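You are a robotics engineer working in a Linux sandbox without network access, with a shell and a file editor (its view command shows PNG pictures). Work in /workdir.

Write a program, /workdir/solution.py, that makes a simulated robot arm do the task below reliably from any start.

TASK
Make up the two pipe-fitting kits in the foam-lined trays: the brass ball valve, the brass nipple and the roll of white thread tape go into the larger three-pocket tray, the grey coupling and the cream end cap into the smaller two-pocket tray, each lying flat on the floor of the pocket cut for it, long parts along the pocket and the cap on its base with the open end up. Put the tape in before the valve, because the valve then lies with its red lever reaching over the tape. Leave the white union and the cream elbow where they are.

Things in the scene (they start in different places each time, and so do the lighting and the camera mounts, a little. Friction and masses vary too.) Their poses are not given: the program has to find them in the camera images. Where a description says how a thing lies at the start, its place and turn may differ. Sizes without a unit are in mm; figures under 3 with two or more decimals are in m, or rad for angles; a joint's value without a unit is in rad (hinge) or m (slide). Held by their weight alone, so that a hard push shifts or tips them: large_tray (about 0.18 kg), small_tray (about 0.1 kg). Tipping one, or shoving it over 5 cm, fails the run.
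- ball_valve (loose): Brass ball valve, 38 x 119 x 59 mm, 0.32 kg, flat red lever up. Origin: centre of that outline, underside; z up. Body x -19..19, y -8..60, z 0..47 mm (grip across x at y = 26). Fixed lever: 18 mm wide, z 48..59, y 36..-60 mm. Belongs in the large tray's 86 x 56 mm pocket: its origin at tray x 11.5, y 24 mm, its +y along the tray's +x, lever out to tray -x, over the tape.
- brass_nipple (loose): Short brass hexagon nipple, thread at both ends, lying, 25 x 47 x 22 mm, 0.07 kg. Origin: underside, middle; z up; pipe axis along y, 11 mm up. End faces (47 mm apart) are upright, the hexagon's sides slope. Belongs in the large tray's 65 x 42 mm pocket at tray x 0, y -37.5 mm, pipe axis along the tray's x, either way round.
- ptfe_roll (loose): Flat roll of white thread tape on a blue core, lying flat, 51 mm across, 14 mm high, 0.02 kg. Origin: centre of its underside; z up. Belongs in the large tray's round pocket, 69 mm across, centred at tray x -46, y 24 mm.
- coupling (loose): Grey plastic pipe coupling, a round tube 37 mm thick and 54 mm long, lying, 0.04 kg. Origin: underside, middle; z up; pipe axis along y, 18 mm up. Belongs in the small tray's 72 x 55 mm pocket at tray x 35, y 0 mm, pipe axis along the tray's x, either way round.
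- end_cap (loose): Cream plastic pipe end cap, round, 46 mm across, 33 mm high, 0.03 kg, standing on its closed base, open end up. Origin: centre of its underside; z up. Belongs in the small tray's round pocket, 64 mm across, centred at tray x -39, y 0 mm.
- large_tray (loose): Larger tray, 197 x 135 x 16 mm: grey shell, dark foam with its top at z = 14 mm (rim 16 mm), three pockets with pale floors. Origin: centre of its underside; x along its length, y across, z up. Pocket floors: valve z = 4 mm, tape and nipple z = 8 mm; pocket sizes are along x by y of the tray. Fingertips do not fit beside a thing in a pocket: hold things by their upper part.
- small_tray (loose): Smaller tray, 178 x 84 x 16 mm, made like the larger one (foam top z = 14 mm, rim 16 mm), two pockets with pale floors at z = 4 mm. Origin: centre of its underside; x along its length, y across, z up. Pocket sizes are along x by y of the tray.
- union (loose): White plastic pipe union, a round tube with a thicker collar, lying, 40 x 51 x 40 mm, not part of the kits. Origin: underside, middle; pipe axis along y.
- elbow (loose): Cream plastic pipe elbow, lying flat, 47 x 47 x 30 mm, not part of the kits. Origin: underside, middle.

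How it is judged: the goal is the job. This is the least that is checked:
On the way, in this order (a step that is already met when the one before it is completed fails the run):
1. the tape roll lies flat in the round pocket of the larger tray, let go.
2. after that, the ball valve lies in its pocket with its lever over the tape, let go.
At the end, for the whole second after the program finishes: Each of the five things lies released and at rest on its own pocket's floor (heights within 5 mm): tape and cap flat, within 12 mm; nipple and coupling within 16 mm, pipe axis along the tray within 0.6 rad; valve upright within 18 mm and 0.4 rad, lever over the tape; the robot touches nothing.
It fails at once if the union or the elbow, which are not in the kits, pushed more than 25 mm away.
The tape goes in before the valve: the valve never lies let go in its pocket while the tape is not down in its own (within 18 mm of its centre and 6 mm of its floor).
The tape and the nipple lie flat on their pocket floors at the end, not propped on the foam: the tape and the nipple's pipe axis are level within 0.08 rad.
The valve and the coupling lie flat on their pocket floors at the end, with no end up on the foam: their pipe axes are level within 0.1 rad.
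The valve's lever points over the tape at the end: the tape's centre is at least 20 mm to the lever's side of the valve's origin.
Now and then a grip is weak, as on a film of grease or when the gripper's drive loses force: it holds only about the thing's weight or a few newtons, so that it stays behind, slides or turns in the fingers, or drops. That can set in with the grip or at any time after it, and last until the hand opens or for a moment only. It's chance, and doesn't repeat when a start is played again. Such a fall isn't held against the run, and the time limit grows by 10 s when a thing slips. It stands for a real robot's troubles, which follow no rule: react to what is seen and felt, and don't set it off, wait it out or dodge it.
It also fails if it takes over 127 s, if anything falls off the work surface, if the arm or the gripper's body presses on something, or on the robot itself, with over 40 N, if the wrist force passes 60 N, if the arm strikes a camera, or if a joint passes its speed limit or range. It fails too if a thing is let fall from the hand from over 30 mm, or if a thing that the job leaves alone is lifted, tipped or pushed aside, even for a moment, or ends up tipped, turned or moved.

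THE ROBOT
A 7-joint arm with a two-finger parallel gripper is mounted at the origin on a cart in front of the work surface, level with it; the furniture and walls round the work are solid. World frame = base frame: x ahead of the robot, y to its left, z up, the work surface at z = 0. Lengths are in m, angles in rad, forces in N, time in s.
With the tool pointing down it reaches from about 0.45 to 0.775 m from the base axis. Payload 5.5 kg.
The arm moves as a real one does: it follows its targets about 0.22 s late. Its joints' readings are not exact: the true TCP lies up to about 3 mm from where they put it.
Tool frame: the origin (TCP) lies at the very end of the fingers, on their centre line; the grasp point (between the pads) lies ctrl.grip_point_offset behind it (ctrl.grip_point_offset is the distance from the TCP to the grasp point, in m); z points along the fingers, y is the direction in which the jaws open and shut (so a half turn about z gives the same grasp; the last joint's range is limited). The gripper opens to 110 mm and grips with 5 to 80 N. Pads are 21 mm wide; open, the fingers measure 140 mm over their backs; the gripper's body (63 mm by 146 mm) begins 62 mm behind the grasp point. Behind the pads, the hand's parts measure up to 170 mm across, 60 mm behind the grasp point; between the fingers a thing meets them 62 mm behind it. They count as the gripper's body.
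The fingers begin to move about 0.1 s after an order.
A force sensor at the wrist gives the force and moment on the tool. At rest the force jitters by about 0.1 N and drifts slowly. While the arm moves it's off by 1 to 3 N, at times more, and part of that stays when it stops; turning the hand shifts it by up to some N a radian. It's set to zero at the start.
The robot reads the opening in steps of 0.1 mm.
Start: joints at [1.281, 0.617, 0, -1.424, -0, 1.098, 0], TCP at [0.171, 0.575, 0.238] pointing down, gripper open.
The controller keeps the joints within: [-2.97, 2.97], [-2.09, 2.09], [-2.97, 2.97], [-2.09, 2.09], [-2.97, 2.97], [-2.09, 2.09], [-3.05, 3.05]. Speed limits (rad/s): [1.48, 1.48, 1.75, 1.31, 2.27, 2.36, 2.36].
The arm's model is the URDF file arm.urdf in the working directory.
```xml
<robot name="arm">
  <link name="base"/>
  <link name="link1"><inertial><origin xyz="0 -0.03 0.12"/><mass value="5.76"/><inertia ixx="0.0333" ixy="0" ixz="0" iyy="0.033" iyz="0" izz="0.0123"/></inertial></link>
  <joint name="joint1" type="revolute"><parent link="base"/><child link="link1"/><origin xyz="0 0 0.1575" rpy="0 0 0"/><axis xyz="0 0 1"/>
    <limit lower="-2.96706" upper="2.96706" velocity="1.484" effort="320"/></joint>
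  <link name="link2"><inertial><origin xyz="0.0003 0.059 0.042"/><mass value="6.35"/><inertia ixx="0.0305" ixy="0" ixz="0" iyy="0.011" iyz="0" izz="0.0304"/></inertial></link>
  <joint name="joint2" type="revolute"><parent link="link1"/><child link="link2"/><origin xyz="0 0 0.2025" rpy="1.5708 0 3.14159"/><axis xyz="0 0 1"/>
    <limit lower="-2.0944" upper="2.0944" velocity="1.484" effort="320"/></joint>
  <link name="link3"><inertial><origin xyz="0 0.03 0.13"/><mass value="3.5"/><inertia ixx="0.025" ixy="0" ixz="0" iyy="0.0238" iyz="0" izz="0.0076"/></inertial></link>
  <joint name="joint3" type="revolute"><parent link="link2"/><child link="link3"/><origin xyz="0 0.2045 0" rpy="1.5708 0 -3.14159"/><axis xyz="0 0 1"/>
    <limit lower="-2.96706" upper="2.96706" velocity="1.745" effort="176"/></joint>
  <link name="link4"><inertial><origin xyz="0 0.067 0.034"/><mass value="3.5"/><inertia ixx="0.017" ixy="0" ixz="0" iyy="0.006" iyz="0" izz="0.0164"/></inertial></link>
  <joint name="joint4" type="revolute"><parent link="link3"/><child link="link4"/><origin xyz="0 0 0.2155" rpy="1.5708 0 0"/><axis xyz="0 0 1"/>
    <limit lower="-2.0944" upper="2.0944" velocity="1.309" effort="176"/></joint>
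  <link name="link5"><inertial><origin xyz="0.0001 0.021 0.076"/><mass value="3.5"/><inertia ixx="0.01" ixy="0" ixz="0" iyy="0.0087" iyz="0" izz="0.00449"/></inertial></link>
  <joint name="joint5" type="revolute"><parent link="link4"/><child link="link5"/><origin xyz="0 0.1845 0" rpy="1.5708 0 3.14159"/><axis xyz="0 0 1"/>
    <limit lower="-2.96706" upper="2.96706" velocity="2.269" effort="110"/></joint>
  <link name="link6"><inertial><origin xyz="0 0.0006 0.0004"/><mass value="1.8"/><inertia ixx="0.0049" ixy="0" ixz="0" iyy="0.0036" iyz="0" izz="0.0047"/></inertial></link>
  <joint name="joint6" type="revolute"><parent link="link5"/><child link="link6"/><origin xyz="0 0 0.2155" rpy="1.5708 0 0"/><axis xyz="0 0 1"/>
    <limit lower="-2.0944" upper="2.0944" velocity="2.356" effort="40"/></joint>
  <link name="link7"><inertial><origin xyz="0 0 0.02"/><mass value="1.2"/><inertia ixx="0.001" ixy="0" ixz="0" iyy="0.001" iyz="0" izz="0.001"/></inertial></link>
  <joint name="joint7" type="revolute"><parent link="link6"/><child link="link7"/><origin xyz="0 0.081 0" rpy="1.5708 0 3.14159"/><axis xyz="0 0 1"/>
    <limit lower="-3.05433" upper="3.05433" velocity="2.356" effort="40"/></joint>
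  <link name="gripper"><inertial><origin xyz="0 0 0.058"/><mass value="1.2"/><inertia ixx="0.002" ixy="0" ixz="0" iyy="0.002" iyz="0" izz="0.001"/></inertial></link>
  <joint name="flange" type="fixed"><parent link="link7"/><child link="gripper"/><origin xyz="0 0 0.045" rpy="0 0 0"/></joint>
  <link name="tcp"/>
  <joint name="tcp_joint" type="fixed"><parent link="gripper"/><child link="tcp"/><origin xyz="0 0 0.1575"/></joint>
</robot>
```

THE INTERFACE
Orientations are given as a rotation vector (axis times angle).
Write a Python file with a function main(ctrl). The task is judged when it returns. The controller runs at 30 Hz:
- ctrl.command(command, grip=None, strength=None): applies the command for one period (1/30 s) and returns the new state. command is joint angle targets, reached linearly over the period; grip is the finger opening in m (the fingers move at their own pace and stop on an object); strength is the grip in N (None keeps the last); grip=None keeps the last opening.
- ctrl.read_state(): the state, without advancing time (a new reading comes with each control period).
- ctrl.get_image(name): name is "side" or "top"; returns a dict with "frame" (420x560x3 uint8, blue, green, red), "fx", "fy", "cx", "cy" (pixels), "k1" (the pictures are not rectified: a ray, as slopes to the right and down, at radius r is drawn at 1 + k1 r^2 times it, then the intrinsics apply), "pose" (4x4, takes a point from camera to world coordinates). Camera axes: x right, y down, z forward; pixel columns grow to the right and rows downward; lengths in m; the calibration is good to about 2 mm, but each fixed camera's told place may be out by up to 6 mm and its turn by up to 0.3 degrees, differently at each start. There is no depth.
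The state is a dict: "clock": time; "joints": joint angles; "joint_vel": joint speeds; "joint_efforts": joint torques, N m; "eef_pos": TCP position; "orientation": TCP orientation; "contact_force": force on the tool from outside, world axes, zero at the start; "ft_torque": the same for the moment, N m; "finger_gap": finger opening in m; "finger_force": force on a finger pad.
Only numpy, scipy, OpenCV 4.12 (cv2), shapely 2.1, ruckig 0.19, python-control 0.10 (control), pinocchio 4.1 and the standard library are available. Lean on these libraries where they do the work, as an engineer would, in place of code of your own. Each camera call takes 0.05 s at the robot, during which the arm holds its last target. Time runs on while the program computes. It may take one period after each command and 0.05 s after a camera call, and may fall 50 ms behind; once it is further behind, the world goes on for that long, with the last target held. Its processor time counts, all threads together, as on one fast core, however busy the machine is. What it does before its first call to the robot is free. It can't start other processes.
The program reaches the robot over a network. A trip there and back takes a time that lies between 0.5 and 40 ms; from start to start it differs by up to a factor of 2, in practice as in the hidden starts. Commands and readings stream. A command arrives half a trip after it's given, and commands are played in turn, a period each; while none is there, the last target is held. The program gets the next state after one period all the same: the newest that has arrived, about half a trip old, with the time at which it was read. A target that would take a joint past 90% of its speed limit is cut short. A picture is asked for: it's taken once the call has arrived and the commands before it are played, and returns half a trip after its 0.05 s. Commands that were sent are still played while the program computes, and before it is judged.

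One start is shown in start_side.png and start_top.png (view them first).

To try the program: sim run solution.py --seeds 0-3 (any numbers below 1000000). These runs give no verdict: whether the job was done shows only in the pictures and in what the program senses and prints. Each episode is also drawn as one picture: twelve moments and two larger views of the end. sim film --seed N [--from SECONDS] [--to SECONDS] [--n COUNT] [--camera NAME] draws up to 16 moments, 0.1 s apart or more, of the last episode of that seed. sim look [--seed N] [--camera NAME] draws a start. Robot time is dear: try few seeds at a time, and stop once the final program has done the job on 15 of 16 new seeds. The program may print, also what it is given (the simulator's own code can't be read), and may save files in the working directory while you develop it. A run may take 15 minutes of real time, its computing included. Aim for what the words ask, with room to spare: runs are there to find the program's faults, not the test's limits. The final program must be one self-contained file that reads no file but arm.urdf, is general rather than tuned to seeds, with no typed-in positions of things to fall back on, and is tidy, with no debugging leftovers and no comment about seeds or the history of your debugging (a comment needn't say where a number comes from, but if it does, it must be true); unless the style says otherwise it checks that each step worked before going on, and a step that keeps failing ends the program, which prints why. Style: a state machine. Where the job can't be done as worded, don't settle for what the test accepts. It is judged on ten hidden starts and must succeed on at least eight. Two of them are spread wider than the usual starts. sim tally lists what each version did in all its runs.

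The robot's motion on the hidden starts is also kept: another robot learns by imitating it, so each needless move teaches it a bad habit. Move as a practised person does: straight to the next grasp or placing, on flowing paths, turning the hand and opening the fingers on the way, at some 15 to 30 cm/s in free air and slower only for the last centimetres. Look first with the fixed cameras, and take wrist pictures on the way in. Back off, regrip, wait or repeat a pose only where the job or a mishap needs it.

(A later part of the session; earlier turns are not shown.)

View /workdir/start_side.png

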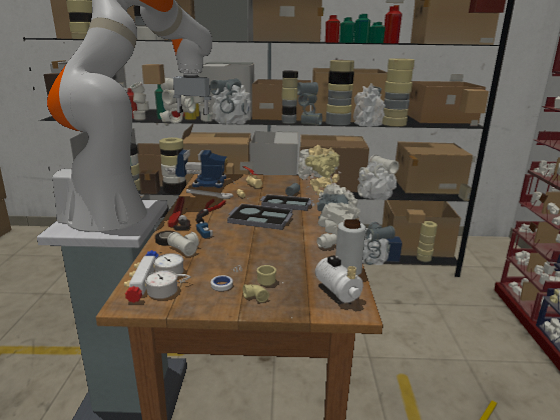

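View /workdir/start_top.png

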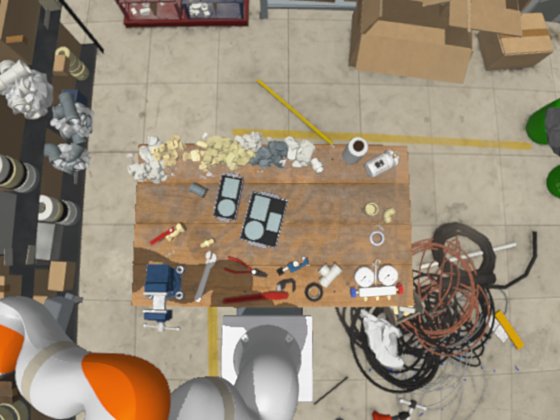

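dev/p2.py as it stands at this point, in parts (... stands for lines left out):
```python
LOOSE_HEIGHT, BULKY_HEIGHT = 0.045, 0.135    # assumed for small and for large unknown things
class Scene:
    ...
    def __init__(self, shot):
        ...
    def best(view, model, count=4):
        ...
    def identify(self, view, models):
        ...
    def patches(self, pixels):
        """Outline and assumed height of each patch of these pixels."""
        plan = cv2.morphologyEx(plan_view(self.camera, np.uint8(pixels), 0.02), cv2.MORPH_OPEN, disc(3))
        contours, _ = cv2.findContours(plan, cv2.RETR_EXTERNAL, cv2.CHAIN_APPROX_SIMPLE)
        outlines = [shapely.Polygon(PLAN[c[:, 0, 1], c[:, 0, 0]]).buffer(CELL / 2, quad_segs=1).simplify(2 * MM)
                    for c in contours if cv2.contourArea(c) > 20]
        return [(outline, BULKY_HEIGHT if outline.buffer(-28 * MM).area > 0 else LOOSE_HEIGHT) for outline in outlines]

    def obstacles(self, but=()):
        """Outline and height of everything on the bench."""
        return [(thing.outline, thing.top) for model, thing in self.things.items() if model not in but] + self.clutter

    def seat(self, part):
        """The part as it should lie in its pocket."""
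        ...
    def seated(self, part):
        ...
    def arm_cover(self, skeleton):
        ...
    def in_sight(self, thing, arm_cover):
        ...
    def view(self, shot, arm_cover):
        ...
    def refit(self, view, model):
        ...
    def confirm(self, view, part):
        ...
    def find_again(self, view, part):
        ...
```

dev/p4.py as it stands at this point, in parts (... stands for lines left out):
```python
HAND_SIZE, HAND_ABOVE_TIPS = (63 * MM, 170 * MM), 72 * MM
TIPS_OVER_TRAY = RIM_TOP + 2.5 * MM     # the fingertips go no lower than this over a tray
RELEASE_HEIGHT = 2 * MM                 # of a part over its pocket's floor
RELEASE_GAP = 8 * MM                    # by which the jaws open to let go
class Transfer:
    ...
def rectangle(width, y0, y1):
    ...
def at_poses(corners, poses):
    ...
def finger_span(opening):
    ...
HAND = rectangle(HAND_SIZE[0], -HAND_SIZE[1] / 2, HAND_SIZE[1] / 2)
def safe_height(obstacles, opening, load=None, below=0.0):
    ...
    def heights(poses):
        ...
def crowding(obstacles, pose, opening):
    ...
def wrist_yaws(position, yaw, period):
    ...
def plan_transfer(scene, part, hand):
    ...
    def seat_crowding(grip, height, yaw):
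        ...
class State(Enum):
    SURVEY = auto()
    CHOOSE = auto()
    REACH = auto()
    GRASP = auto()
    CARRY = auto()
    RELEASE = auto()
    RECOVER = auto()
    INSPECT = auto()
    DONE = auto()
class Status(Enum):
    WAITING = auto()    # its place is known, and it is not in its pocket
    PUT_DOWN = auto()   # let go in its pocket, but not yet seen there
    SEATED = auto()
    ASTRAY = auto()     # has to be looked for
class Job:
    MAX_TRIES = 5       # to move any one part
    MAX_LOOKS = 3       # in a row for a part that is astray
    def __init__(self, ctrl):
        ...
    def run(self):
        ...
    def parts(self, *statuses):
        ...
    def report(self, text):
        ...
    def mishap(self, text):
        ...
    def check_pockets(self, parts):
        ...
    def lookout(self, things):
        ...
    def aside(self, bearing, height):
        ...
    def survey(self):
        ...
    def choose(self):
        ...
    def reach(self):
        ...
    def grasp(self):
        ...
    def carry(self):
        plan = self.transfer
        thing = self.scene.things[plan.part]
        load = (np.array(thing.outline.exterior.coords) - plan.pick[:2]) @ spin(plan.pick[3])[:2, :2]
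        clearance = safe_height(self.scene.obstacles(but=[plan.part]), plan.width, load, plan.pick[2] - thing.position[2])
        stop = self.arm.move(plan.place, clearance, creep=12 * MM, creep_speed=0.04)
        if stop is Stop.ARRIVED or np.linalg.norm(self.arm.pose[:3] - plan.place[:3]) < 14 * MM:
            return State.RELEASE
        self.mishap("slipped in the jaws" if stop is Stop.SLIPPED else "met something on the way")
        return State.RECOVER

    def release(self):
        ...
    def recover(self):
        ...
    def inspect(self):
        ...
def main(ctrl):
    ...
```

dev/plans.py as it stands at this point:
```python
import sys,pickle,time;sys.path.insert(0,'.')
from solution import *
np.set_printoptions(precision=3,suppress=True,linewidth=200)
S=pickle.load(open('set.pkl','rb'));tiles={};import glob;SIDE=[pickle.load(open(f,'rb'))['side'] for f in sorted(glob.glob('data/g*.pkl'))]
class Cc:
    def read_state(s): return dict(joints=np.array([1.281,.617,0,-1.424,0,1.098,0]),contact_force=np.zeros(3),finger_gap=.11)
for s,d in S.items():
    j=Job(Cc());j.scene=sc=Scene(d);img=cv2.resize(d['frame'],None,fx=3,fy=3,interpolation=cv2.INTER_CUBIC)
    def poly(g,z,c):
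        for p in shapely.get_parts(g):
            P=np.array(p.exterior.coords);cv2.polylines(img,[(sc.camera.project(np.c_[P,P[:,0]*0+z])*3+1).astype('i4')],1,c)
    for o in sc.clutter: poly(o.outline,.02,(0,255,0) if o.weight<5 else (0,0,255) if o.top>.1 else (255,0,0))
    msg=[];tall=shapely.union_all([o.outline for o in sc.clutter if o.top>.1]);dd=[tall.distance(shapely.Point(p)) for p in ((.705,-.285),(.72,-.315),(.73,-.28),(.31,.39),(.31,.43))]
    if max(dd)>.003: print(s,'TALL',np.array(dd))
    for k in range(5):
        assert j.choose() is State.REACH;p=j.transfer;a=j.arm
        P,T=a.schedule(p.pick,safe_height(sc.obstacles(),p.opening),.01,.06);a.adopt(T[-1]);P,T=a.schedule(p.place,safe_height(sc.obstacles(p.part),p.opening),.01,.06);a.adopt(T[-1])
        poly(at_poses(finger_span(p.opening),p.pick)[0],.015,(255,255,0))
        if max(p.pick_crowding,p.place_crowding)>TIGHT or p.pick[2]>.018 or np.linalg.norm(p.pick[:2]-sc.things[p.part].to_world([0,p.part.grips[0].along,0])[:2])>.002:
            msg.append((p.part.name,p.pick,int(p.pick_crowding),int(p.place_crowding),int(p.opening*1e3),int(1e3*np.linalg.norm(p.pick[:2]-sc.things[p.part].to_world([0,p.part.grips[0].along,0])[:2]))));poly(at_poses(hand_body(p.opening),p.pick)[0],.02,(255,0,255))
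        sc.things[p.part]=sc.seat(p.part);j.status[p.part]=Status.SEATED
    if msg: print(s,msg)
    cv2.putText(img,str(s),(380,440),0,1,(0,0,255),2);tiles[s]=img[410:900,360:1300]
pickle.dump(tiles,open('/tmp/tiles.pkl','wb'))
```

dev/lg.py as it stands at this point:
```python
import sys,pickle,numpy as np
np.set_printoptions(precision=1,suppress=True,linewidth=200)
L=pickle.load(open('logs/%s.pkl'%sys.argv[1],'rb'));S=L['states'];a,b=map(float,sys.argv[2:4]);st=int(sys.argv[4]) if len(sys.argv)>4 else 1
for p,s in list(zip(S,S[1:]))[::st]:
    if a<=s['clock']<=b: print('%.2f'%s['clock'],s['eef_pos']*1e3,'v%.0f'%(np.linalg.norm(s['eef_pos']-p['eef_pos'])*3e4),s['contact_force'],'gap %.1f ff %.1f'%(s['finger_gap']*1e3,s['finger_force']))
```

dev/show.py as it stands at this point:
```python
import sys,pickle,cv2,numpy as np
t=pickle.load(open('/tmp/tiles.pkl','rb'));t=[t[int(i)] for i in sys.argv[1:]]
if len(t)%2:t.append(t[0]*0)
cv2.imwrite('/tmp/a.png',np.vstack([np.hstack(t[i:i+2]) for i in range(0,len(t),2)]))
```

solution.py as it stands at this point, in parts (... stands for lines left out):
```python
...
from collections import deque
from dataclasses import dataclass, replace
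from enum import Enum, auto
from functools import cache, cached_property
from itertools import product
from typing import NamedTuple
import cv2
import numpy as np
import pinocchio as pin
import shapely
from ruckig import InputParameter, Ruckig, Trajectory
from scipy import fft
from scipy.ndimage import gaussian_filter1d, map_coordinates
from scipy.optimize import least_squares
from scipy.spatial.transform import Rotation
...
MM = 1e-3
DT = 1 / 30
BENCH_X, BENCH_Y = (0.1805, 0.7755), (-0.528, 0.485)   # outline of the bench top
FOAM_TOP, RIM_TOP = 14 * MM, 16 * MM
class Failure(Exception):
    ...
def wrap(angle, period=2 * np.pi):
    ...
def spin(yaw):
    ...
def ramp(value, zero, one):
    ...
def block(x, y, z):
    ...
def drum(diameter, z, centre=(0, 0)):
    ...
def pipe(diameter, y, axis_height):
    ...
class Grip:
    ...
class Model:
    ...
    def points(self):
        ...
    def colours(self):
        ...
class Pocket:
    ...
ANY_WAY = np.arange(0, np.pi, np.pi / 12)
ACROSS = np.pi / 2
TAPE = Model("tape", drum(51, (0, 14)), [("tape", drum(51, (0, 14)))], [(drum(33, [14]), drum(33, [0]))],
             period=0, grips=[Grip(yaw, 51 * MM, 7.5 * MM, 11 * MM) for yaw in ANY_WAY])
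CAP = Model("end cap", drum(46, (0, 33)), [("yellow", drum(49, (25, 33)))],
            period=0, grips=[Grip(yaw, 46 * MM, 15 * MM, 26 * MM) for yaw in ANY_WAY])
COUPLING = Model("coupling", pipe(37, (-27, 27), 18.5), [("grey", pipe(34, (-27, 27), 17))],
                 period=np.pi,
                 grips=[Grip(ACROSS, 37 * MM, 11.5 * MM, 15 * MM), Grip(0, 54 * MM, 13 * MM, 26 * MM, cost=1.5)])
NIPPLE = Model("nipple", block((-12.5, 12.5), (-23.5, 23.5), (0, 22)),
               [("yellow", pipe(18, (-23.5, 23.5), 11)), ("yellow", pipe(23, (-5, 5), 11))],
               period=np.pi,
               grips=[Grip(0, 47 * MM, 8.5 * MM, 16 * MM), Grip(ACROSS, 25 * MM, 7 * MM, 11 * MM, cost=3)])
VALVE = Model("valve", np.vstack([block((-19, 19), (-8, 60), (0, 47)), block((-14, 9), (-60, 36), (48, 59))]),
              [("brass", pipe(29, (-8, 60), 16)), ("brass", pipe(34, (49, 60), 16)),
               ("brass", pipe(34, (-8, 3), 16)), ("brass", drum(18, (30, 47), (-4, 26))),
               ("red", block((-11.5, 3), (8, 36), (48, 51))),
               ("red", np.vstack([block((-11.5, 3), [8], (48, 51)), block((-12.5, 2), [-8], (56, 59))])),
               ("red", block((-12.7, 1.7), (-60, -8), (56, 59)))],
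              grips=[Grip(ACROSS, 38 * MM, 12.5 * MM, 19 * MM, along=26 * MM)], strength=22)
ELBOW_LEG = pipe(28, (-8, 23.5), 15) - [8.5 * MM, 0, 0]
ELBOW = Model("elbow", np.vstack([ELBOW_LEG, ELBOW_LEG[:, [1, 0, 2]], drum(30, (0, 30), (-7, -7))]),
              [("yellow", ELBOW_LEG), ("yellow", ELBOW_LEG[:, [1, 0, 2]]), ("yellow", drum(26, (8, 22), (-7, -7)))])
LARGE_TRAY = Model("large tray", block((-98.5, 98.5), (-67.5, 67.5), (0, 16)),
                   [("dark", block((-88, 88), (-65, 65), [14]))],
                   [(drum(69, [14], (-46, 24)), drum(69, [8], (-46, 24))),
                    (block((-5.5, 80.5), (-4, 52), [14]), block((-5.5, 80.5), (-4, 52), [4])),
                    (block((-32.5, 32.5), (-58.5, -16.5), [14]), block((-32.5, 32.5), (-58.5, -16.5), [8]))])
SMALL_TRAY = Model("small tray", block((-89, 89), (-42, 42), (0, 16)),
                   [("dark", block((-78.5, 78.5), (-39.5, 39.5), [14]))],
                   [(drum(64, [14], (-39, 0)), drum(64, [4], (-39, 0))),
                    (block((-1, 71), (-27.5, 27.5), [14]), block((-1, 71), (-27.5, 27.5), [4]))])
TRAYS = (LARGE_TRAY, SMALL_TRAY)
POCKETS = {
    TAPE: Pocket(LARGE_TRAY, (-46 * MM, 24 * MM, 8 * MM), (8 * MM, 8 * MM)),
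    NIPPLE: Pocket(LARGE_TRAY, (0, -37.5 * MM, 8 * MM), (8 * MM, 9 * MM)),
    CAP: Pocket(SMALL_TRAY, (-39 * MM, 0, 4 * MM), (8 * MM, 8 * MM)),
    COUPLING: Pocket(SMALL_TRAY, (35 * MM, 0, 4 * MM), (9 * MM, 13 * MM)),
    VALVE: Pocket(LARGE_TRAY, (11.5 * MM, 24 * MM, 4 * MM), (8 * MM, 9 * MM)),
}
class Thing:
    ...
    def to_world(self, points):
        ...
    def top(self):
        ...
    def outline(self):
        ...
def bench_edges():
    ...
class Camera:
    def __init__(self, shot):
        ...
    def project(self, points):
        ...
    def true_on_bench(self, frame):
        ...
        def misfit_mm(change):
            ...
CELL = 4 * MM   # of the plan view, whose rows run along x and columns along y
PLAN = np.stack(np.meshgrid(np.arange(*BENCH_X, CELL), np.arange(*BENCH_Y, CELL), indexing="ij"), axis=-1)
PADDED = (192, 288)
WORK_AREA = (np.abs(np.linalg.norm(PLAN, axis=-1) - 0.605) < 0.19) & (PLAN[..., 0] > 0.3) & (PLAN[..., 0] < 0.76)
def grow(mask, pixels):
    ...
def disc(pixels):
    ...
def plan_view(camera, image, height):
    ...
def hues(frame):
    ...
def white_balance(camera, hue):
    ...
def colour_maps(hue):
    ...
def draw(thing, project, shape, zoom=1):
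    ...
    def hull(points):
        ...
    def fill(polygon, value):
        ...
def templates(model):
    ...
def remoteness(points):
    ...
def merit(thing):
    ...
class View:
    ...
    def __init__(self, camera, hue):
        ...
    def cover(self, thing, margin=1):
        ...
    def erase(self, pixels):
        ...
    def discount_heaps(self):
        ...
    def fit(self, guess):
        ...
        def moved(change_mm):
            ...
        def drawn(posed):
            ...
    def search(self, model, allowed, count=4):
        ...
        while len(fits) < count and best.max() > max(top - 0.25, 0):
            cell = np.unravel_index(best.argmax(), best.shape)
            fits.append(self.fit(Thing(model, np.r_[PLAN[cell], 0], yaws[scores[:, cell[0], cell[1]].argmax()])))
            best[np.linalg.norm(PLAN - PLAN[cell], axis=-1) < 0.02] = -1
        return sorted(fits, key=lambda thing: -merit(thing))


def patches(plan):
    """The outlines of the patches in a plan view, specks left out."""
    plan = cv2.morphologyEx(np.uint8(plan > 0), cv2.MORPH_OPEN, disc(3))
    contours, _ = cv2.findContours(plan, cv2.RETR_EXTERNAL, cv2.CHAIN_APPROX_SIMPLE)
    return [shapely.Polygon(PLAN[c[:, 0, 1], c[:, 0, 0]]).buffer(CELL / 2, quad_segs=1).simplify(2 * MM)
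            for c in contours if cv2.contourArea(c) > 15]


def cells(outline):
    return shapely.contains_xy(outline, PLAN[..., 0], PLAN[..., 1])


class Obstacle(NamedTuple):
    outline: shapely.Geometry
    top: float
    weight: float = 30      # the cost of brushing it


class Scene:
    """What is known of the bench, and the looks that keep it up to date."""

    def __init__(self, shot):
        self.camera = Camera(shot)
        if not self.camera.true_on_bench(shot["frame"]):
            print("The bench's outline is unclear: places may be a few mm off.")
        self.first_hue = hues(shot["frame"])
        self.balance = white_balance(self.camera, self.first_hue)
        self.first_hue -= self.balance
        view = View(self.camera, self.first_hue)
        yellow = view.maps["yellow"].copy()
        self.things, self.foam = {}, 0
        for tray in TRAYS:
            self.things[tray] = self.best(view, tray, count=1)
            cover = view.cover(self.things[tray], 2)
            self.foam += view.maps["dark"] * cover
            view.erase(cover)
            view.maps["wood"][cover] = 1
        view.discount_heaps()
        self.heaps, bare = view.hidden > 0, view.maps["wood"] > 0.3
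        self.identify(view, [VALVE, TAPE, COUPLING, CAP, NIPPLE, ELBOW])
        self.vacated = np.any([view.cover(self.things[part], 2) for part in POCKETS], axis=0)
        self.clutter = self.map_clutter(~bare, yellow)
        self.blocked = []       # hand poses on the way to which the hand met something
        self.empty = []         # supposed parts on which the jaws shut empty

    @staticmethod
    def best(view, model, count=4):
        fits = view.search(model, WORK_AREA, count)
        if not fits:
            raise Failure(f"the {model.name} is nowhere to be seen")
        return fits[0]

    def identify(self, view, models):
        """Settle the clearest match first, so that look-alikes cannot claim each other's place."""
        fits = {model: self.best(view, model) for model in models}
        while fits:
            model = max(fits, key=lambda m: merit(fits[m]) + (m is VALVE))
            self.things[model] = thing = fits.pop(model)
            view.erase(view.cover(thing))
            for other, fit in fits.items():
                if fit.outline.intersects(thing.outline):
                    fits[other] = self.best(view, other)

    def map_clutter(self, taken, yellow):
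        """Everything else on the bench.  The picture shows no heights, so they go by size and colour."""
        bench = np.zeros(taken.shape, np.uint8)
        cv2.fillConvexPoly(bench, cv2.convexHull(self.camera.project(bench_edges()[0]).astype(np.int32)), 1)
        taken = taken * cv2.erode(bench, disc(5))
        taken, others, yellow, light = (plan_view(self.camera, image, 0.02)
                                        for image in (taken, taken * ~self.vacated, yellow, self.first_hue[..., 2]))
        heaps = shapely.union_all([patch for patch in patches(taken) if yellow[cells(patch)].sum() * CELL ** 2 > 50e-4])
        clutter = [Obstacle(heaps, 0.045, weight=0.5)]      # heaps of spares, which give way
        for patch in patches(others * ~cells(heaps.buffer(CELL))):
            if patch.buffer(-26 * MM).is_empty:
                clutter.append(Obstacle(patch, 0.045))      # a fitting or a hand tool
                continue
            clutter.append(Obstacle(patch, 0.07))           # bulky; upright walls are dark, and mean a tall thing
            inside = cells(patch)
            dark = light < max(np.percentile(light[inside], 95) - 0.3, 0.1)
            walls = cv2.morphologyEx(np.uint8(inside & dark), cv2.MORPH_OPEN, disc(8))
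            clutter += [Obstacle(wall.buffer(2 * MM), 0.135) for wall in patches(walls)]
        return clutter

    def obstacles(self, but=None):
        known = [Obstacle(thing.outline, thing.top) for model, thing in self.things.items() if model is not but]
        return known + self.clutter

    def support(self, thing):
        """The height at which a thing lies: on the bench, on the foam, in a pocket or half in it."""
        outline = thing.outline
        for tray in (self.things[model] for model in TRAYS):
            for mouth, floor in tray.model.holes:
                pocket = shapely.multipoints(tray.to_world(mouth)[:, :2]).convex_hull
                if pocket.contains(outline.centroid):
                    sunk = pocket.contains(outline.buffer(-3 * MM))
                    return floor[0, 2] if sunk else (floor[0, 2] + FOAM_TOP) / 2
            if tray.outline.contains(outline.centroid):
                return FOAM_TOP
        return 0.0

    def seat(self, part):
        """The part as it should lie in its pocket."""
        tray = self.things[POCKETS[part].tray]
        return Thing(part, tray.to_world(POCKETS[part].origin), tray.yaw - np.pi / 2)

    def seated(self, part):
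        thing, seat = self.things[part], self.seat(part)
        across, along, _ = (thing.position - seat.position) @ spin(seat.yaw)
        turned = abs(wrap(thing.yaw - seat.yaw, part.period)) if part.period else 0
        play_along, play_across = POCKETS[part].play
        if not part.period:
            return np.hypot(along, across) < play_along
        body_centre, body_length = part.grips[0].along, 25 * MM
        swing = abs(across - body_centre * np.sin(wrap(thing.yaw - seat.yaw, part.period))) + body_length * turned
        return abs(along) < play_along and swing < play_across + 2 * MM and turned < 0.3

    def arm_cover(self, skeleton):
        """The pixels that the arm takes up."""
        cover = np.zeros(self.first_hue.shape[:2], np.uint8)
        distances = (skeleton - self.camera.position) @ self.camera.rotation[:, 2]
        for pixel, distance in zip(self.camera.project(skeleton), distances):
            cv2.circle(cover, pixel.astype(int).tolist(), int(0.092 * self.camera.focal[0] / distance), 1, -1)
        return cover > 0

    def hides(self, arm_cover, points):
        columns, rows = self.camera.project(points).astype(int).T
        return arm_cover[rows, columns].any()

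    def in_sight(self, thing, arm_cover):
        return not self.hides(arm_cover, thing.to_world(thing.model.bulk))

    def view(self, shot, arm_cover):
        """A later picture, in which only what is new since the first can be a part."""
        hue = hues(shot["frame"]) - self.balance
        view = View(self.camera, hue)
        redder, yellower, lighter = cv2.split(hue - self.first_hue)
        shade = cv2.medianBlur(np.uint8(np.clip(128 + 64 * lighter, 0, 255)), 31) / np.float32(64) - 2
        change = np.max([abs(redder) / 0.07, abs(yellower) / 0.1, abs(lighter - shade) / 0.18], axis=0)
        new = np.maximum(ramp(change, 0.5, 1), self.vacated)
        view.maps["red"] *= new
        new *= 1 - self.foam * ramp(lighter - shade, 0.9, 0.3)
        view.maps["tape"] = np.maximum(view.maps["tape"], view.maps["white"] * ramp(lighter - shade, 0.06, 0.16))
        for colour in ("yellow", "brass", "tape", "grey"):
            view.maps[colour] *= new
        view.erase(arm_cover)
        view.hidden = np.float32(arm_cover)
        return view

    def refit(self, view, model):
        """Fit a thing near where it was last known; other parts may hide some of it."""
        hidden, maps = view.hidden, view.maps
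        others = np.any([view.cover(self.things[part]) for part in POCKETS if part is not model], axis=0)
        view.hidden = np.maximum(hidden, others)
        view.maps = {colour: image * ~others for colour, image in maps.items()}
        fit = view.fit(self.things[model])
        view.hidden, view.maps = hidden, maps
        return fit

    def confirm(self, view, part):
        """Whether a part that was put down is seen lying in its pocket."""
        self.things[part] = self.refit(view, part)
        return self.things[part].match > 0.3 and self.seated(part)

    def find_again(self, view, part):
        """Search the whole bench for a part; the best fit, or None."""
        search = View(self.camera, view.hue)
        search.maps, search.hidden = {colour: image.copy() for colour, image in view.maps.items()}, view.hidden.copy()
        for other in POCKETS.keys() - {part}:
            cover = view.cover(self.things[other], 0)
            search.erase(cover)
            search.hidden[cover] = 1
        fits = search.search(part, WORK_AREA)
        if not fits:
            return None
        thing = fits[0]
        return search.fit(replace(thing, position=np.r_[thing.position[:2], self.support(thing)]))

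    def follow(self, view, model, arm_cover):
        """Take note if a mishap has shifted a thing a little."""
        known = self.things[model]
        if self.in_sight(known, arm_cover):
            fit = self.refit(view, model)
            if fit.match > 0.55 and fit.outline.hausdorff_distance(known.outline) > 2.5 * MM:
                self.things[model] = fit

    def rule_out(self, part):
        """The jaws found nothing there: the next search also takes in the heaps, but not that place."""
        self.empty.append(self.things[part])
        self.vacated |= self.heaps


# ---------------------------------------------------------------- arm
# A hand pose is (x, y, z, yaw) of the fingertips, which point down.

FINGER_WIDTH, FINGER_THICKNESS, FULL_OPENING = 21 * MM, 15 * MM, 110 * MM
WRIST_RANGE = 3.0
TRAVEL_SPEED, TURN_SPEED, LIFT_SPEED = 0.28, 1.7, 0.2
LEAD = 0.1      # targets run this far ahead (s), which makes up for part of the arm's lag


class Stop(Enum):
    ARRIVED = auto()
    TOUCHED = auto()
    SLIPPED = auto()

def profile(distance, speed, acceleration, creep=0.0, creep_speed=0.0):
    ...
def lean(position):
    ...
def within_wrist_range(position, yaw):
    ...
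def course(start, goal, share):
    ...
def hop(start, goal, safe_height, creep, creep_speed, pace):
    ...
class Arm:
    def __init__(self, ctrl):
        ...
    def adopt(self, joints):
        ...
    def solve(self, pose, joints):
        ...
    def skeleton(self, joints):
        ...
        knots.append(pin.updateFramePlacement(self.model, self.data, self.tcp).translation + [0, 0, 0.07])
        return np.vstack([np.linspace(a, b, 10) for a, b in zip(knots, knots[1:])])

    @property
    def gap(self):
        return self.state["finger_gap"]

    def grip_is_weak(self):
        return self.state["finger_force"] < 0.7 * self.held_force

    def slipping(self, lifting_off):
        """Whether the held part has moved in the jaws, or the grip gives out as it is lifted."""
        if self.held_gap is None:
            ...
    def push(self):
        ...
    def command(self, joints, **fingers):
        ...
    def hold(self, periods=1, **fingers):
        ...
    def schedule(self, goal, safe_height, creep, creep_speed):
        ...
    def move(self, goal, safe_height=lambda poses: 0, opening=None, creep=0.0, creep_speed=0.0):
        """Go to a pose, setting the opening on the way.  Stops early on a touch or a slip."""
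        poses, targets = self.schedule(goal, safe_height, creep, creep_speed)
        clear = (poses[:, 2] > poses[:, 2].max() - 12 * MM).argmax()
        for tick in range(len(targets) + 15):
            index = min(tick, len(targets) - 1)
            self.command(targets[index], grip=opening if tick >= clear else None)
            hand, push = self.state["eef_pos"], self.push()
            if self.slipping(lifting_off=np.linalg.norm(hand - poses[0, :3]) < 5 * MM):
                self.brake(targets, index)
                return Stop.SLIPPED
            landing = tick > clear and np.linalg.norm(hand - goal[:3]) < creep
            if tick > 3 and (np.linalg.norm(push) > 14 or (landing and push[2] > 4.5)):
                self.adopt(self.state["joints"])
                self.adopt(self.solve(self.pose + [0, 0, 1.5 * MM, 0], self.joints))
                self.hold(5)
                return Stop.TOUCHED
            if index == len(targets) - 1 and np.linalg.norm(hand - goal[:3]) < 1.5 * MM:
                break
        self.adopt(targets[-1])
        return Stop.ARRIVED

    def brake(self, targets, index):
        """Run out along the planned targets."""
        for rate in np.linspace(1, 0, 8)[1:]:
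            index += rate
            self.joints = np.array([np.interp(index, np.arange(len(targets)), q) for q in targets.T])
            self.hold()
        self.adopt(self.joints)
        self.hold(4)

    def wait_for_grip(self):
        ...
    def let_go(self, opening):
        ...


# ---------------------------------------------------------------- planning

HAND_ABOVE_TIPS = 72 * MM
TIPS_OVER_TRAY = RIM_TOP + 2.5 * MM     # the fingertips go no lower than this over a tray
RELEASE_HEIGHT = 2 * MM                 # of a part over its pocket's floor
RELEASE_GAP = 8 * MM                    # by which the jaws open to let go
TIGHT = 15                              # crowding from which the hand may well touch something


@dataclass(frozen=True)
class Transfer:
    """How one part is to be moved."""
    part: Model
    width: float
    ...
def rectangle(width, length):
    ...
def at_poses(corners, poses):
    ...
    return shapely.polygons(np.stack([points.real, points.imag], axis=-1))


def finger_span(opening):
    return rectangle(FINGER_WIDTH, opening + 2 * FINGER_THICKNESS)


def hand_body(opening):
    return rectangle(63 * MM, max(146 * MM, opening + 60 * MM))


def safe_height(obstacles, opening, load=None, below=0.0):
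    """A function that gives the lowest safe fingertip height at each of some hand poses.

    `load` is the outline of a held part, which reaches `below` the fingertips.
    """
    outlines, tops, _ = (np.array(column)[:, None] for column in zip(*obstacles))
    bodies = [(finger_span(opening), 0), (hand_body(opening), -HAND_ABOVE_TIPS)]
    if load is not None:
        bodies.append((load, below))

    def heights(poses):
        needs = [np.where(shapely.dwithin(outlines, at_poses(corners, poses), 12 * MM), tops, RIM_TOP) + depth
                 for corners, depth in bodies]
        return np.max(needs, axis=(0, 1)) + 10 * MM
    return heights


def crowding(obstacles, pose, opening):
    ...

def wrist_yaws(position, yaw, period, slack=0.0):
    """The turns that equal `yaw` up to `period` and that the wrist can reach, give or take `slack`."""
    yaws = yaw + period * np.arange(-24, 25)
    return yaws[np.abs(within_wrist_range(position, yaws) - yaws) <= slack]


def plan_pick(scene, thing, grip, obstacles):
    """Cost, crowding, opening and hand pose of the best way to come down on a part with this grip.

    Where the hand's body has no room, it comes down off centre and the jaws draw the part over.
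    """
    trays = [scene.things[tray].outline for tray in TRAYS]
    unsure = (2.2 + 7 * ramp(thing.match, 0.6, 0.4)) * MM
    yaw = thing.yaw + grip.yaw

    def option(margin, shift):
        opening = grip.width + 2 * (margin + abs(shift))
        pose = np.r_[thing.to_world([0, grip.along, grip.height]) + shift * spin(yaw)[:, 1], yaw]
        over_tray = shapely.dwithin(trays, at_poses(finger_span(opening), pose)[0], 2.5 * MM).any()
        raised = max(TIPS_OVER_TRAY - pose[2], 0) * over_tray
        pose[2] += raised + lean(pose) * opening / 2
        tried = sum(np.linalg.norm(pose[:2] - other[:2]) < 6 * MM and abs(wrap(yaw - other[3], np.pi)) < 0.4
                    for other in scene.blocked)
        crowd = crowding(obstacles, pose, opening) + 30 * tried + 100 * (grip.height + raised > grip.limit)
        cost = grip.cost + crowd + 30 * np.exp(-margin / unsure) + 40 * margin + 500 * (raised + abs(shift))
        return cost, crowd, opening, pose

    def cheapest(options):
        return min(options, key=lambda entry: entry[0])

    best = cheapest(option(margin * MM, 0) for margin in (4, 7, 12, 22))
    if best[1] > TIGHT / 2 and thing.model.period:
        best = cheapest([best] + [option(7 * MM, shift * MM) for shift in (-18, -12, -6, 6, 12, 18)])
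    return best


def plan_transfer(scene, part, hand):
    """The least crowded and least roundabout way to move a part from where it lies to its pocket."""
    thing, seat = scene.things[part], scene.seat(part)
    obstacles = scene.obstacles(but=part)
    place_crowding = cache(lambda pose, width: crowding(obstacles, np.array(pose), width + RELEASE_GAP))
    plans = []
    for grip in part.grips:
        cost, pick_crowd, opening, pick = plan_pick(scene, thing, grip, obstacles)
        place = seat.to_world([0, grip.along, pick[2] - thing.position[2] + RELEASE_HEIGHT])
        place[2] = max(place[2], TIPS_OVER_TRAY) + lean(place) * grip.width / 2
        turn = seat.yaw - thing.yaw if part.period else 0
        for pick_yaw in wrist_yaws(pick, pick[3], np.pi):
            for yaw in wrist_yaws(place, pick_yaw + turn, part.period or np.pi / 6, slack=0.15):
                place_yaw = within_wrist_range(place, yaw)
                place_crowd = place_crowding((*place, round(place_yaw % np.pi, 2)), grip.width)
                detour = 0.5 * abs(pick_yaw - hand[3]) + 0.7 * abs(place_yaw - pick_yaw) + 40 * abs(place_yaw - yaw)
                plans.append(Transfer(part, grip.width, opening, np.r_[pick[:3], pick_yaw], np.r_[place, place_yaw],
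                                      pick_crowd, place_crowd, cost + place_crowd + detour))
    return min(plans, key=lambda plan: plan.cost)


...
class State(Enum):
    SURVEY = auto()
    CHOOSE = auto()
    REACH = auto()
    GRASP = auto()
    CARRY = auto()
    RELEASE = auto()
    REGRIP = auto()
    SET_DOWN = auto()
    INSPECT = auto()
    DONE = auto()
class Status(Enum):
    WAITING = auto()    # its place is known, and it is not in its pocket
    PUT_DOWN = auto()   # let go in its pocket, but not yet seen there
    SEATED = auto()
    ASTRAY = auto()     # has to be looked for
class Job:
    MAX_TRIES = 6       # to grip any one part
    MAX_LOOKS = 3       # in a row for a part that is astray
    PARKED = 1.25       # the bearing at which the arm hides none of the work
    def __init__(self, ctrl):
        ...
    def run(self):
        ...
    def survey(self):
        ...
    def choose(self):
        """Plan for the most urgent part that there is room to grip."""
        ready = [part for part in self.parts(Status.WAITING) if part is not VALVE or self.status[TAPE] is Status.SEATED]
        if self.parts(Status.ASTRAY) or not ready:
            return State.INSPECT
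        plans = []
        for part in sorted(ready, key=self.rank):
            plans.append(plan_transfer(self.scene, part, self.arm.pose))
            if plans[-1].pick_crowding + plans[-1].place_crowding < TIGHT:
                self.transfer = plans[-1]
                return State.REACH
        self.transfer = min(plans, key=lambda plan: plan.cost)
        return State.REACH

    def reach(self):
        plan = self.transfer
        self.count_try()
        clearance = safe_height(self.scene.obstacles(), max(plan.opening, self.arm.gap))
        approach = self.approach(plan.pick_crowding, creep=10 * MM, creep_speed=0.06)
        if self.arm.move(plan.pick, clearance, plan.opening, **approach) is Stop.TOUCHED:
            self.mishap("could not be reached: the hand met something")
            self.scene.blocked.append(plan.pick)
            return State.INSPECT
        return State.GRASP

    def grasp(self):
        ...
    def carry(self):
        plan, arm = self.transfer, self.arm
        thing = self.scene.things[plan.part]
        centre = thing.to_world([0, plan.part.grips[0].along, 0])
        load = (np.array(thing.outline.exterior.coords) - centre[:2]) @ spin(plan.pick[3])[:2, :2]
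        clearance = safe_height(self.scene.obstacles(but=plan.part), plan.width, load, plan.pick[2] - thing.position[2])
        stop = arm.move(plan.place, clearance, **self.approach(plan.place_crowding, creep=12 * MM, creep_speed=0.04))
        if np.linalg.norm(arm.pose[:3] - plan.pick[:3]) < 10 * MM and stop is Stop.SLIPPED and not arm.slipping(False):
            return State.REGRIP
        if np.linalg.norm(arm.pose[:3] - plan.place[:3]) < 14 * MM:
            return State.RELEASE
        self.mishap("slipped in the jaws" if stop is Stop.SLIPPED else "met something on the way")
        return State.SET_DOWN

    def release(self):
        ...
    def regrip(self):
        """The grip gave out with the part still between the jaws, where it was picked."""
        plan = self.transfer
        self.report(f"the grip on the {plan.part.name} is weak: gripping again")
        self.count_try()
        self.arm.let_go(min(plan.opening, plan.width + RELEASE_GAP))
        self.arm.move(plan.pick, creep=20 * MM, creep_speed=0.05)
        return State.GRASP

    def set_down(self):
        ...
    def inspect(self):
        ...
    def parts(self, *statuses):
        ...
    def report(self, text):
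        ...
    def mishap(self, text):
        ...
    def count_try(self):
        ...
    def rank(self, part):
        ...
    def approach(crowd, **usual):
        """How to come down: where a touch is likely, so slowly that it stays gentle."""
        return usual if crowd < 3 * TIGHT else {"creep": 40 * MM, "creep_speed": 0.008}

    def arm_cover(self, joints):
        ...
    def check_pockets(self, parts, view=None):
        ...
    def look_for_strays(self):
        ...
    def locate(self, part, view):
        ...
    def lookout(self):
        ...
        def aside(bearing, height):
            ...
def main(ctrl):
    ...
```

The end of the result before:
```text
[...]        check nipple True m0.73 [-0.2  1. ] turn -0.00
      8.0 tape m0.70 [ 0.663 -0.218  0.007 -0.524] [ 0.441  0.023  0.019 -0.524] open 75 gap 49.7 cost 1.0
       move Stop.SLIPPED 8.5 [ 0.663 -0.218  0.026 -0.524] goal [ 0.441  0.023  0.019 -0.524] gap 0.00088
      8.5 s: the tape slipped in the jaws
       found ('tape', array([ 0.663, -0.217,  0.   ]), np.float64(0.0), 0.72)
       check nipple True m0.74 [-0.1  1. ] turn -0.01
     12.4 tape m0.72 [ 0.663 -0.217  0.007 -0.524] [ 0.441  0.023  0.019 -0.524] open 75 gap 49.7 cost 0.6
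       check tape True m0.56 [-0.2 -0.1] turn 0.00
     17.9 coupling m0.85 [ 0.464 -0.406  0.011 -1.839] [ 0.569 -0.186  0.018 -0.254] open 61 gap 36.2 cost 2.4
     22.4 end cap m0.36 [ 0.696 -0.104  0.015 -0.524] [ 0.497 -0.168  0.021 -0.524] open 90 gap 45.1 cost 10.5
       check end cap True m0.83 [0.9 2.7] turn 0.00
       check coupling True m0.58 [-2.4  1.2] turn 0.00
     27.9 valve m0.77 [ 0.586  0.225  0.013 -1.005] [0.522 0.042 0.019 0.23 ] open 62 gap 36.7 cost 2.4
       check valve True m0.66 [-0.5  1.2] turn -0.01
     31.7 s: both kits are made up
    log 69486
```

```bash
cd /workdir; python3 - <<'E'
s=open('solution.py').read()
def rep(a,b):
    global s
    assert s.count(a)==1,a
    s=s.replace(a,b)
def between(a,b,new):
    global s
    i=s.index(a);j=s.index(b,i);s=s[:i]+new+s[j:]
rep("wall.buffer(2 * MM)","wall.convex_hull.buffer(5 * MM, quad_segs=2)")
rep("for patch in patches(taken) if yellow[cells(patch)].sum() * CELL ** 2 > 50e-4])","for patch in patches(taken, neck=7)\n                                   if yellow[cells(patch)].sum() * CELL ** 2 > 45e-4])")
rep('''def patches(plan):
    """The outlines of the patches in a plan view, specks left out."""
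    plan = cv2.morphologyEx(np.uint8(plan > 0), cv2.MORPH_OPEN, disc(3))''','''def patches(plan, neck=3):
    """The outlines of the patches in a plan view, without what is narrower than `neck` cells."""
    plan = cv2.morphologyEx(np.uint8(plan > 0), cv2.MORPH_OPEN, disc(neck))''')
rep("cells(heaps.buffer(CELL))","cells(heaps.buffer(3 * CELL))")
rep('''            walls = cv2.morphologyEx(np.uint8(inside & dark), cv2.MORPH_OPEN, disc(8))
''','')
rep("for wall in patches(walls)]","for wall in patches(inside & dark, 8)]")
between("def hand_body(","def safe_height",'''def hand_body(opening):
    """The housing, and the fingers' carriages where they stand out of it."""
    outline = shapely.multipoints(np.vstack([rectangle(63 * MM, 146 * MM), rectangle(30 * MM, opening + 60 * MM)]))
    return np.array(outline.convex_hull.exterior.coords)


''')
between("def plan_pick(","def plan_transfer(",'''def plan_pick(scene, thing, grip, obstacles):
    """Cost, crowding, opening and hand pose of the best way to come down on a part with this grip.

    Where there is no room, the hand comes down off centre or askew, and the jaws draw the part into line.
    """
    trays = [scene.things[tray].outline for tray in TRAYS]
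    unsure = (2.2 + 7 * ramp(thing.match, 0.6, 0.4)) * MM

    def option(margin, shift=0.0, skew=0.0):
        opening = grip.width + 2 * (margin + abs(shift)) + abs(skew) * FINGER_WIDTH
        yaw = thing.yaw + grip.yaw + skew
        pose = np.r_[thing.to_world([0, grip.along, grip.height]) + shift * spin(yaw)[:, 1], yaw]
        over_tray = shapely.dwithin(trays, at_poses(finger_span(opening), pose)[0], 2.5 * MM).any()
        raised = max(TIPS_OVER_TRAY - pose[2], 0) * over_tray
        pose[2] += raised + lean(pose) * opening / 2
        tried = sum(np.linalg.norm(pose[:2] - other[:2]) < 8 * MM and abs(wrap(yaw - other[3], np.pi)) < 0.2
                    for other in scene.blocked)
        unfit = grip.height + raised > grip.limit or opening > FULL_OPENING
        crowd = crowding(obstacles, pose, opening) + 30 * tried + 200 * unfit
        cost = (grip.cost + crowd + 30 * np.exp(-margin / unsure) + 40 * margin
                + 400 * (raised + abs(shift)) + 20 * abs(skew))
        return cost, crowd, opening, pose

    def cheapest(options):
        return min(options, key=lambda entry: entry[0])

    best = cheapest(option(margin * MM) for margin in (4, 7, 12, 22))
    if best[1] > TIGHT / 2 and thing.model.period:
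        skews = [0] if thing.model is VALVE else [-0.25, 0, 0.25]
        best = cheapest([best] + [option(6 * MM, shift * MM, skew) for shift in range(-24, 25, 8) for skew in skews])
    return best


''')
rep('''def plan_transfer(scene, part, hand):''','''def plan_transfer(scene, part, hand, gone=()):''')
rep('''to its pocket."""
    thing, seat = scene.things[part], scene.seat(part)
    obstacles = scene.obstacles(but=part)''','''to its pocket.

    The parts in `gone` are taken to be out of the way.
    """
    thing, seat = scene.things[part], scene.seat(part)
    obstacles = scene.obstacles(but=[part, *gone])''')
rep("def obstacles(self, but=None)","def obstacles(self, but=())");rep("if model is not but]","if model not in but]");rep("obstacles(but=plan.part)","obstacles(but=[plan.part])")
rep("turn = seat.yaw - thing.yaw if part.period else 0","turn = seat.yaw + grip.yaw - pick[3] if part.period else 0")
between('''        plans = []
        for part in sorted(ready''','    def reach(','''        plans = []
        for part in sorted(ready, key=self.rank):
            plan = plan_transfer(self.scene, part, self.arm.pose)
            if plan.cost < TIGHT or plan.cost < plan_transfer(self.scene, part, self.arm.pose, ready).cost + TIGHT / 2:
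                self.transfer = plan
                return State.REACH
            plans.append(plan)
        self.transfer = min(plans, key=lambda plan: plan.cost)
        return State.REACH

''')
rep("that there is room to grip.","that is not hemmed in by the others.")
rep('crowd < 3 * TIGHT else {"creep": 40 * MM, "creep_speed": 0.008}','crowd < 2.2 * TIGHT else {"creep": 35 * MM, "creep_speed": 0.007}')
rep("    SLIPPED = auto()\n","    SLIPPED = auto()    # the held part moved in the jaws\n    GAVE_OUT = auto()   # the grip lost its force before the part had left the bench\n")
between("    def grip_is_weak(","    def push(",'')
rep('''            if self.slipping(lifting_off=np.linalg.norm(hand - poses[0, :3]) < 5 * MM):
                self.brake(targets, index)
                return Stop.SLIPPED
''','''            if self.held_gap is not None:
                if abs(self.gap - self.held_gap) > 4 * MM:
                    self.brake(targets, index, periods=7)
                    return Stop.SLIPPED
                lifting_off = np.linalg.norm(hand - poses[0, :3]) < 4 * MM
                if lifting_off and self.state["finger_force"] < 0.7 * self.held_force:
                    self.brake(targets, index, periods=2, grip=self.held_gap + RELEASE_GAP)
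                    return Stop.GAVE_OUT
''')
rep('''    def brake(self, targets, index):''','''    def brake(self, targets, index, periods, grip=None):''')
rep("np.linspace(1, 0, 8)[1:]","np.linspace(1, 0, periods + 1)[1:]")
rep('''for q in targets.T])
            self.hold()''','''for q in targets.T])
            self.hold(grip=grip)''')
rep("RELEASE_GAP = 8 * MM                    # by which the jaws open to let go\n","")
rep("WRIST_RANGE = 3.0\n","RELEASE_GAP = 8 * MM    # by which the jaws open to let go\nWRIST_RANGE = 3.0\n")
rep("        if np.linalg.norm(arm.pose[:3] - plan.pick[:3]) < 10 * MM and stop is Stop.SLIPPED and not arm.slipping(False):","        if stop is Stop.GAVE_OUT:")
rep('''        self.arm.let_go(min(plan.opening, plan.width + RELEASE_GAP))
        self.arm.move(plan.pick, creep=20 * MM, creep_speed=0.05)
''','''        self.arm.let_go(plan.width + RELEASE_GAP)
        if self.arm.move(plan.pick, creep=20 * MM, creep_speed=0.05) is Stop.TOUCHED:
            self.mishap("has shifted")
            return State.INSPECT
''')
open('solution.py','w').write(s)
s=open('dev/plans.py').read()
s=s.replace("sc.obstacles(p.part)","sc.obstacles([p.part])")
open('dev/plans.py','w').write(s)
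E
python3 dev/plans.py
cat > dev/crop2.py <<'E'
import sys,pickle,numpy as np,cv2
sys.path.insert(0,'.');from solution import *
class Cc:
    def read_state(s): return dict(joints=np.zeros(7),contact_force=0)
arm=Arm(Cc());o=[]
for k in sys.argv[1:]:
    k,nm,i=k.split(':');p={'c':COUPLING,'t':TAPE}[nm]
    L=pickle.load(open('logs/%s.pkl'%k,'rb'));sh=[s for s in L['shots'] if s[0]=='top'];sc=Scene(sh[0][2])
    for q in POCKETS: sc.things[q]=sc.seat(q)
    _,st,im=sh[int(i)];v=sc.view(im,sc.arm_cover(arm.skeleton(st['joints'])));t=sc.refit(v,p);print(k,t.match,(t.position-sc.seat(p).position)*1e3)
    lo=sc.camera.project(t.position).astype(int)-20;w=np.s_[lo[1]:lo[1]+40,lo[0]:lo[0]+40];row=[]
    for a in (im['frame'][w],np.dstack([v.maps[p.colours[0]][w]*255]*3).astype('u1')):
        a=cv2.resize(a,None,fx=10,fy=10,interpolation=cv2.INTER_CUBIC)
        for mm in draw(t,lambda x:(sc.camera.project(x)-lo+.5)*10-.5,(400,400)): cv2.drawContours(a,cv2.findContours((mm>0).astype('u1'),cv2.RETR_LIST,cv2.CHAIN_APPROX_NONE)[0],-1,(0,255,0),1)
        row.append(a)
    o.append(np.hstack(row))
cv2.imwrite('/tmp/a.png',np.vstack([np.hstack(o[i:i+2]) for i in range(0,len(o),2)]))
E
python3 dev/crop2.py 96690:c:3 74162:c:2 99204:c:1 90660:c:-1 71859:t:1 66141:t:2
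```

View /tmp/a.png

```text
15 [('valve', array([ 0.429,  0.364,  0.013, -1.346]), 3, 0, 98, 24)]
16 [('valve', array([ 0.455, -0.28 ,  0.019, -0.795]), 0, 0, 62, 0)]
23 [('nipple', array([0.393, 0.374, 0.009, 2.536]), 24, 0, 80, 8)]
46 [('valve', array([ 0.65 , -0.174,  0.018,  1.497]), 0, 0, 62, 0)]
52 TALL [0.713 0.747 0.723 0.    0.   ]
63 [('nipple', array([ 0.399,  0.38 ,  0.007, -0.611]), 17, 0, 90, 24)]
66 TALL [0.    0.    0.005 0.    0.   ]
87 [('valve', array([ 0.417,  0.427,  0.013, -1.514]), 30, 0, 98, 24)]
89 [('coupling', array([ 0.612, -0.294,  0.018,  0.69 ]), 0, 0, 78, 0)]
96690 0.4680129587650299 [-5.71021573  2.2033647   0.        ]
74162 0.5953496694564819 [-5.22346858 -7.6013335   0.        ]
99204 0.5502285361289978 [-0.33072659 -0.36368513  0.        ]
90660 0.5574087500572205 [-4.95541931  3.90693698  0.        ]
71859 0.3701787292957306 [ 0.68974715 -0.30500843  0.        ]
66141 0.5568081736564636 [1.23296714 0.87140378 0.        ]
```

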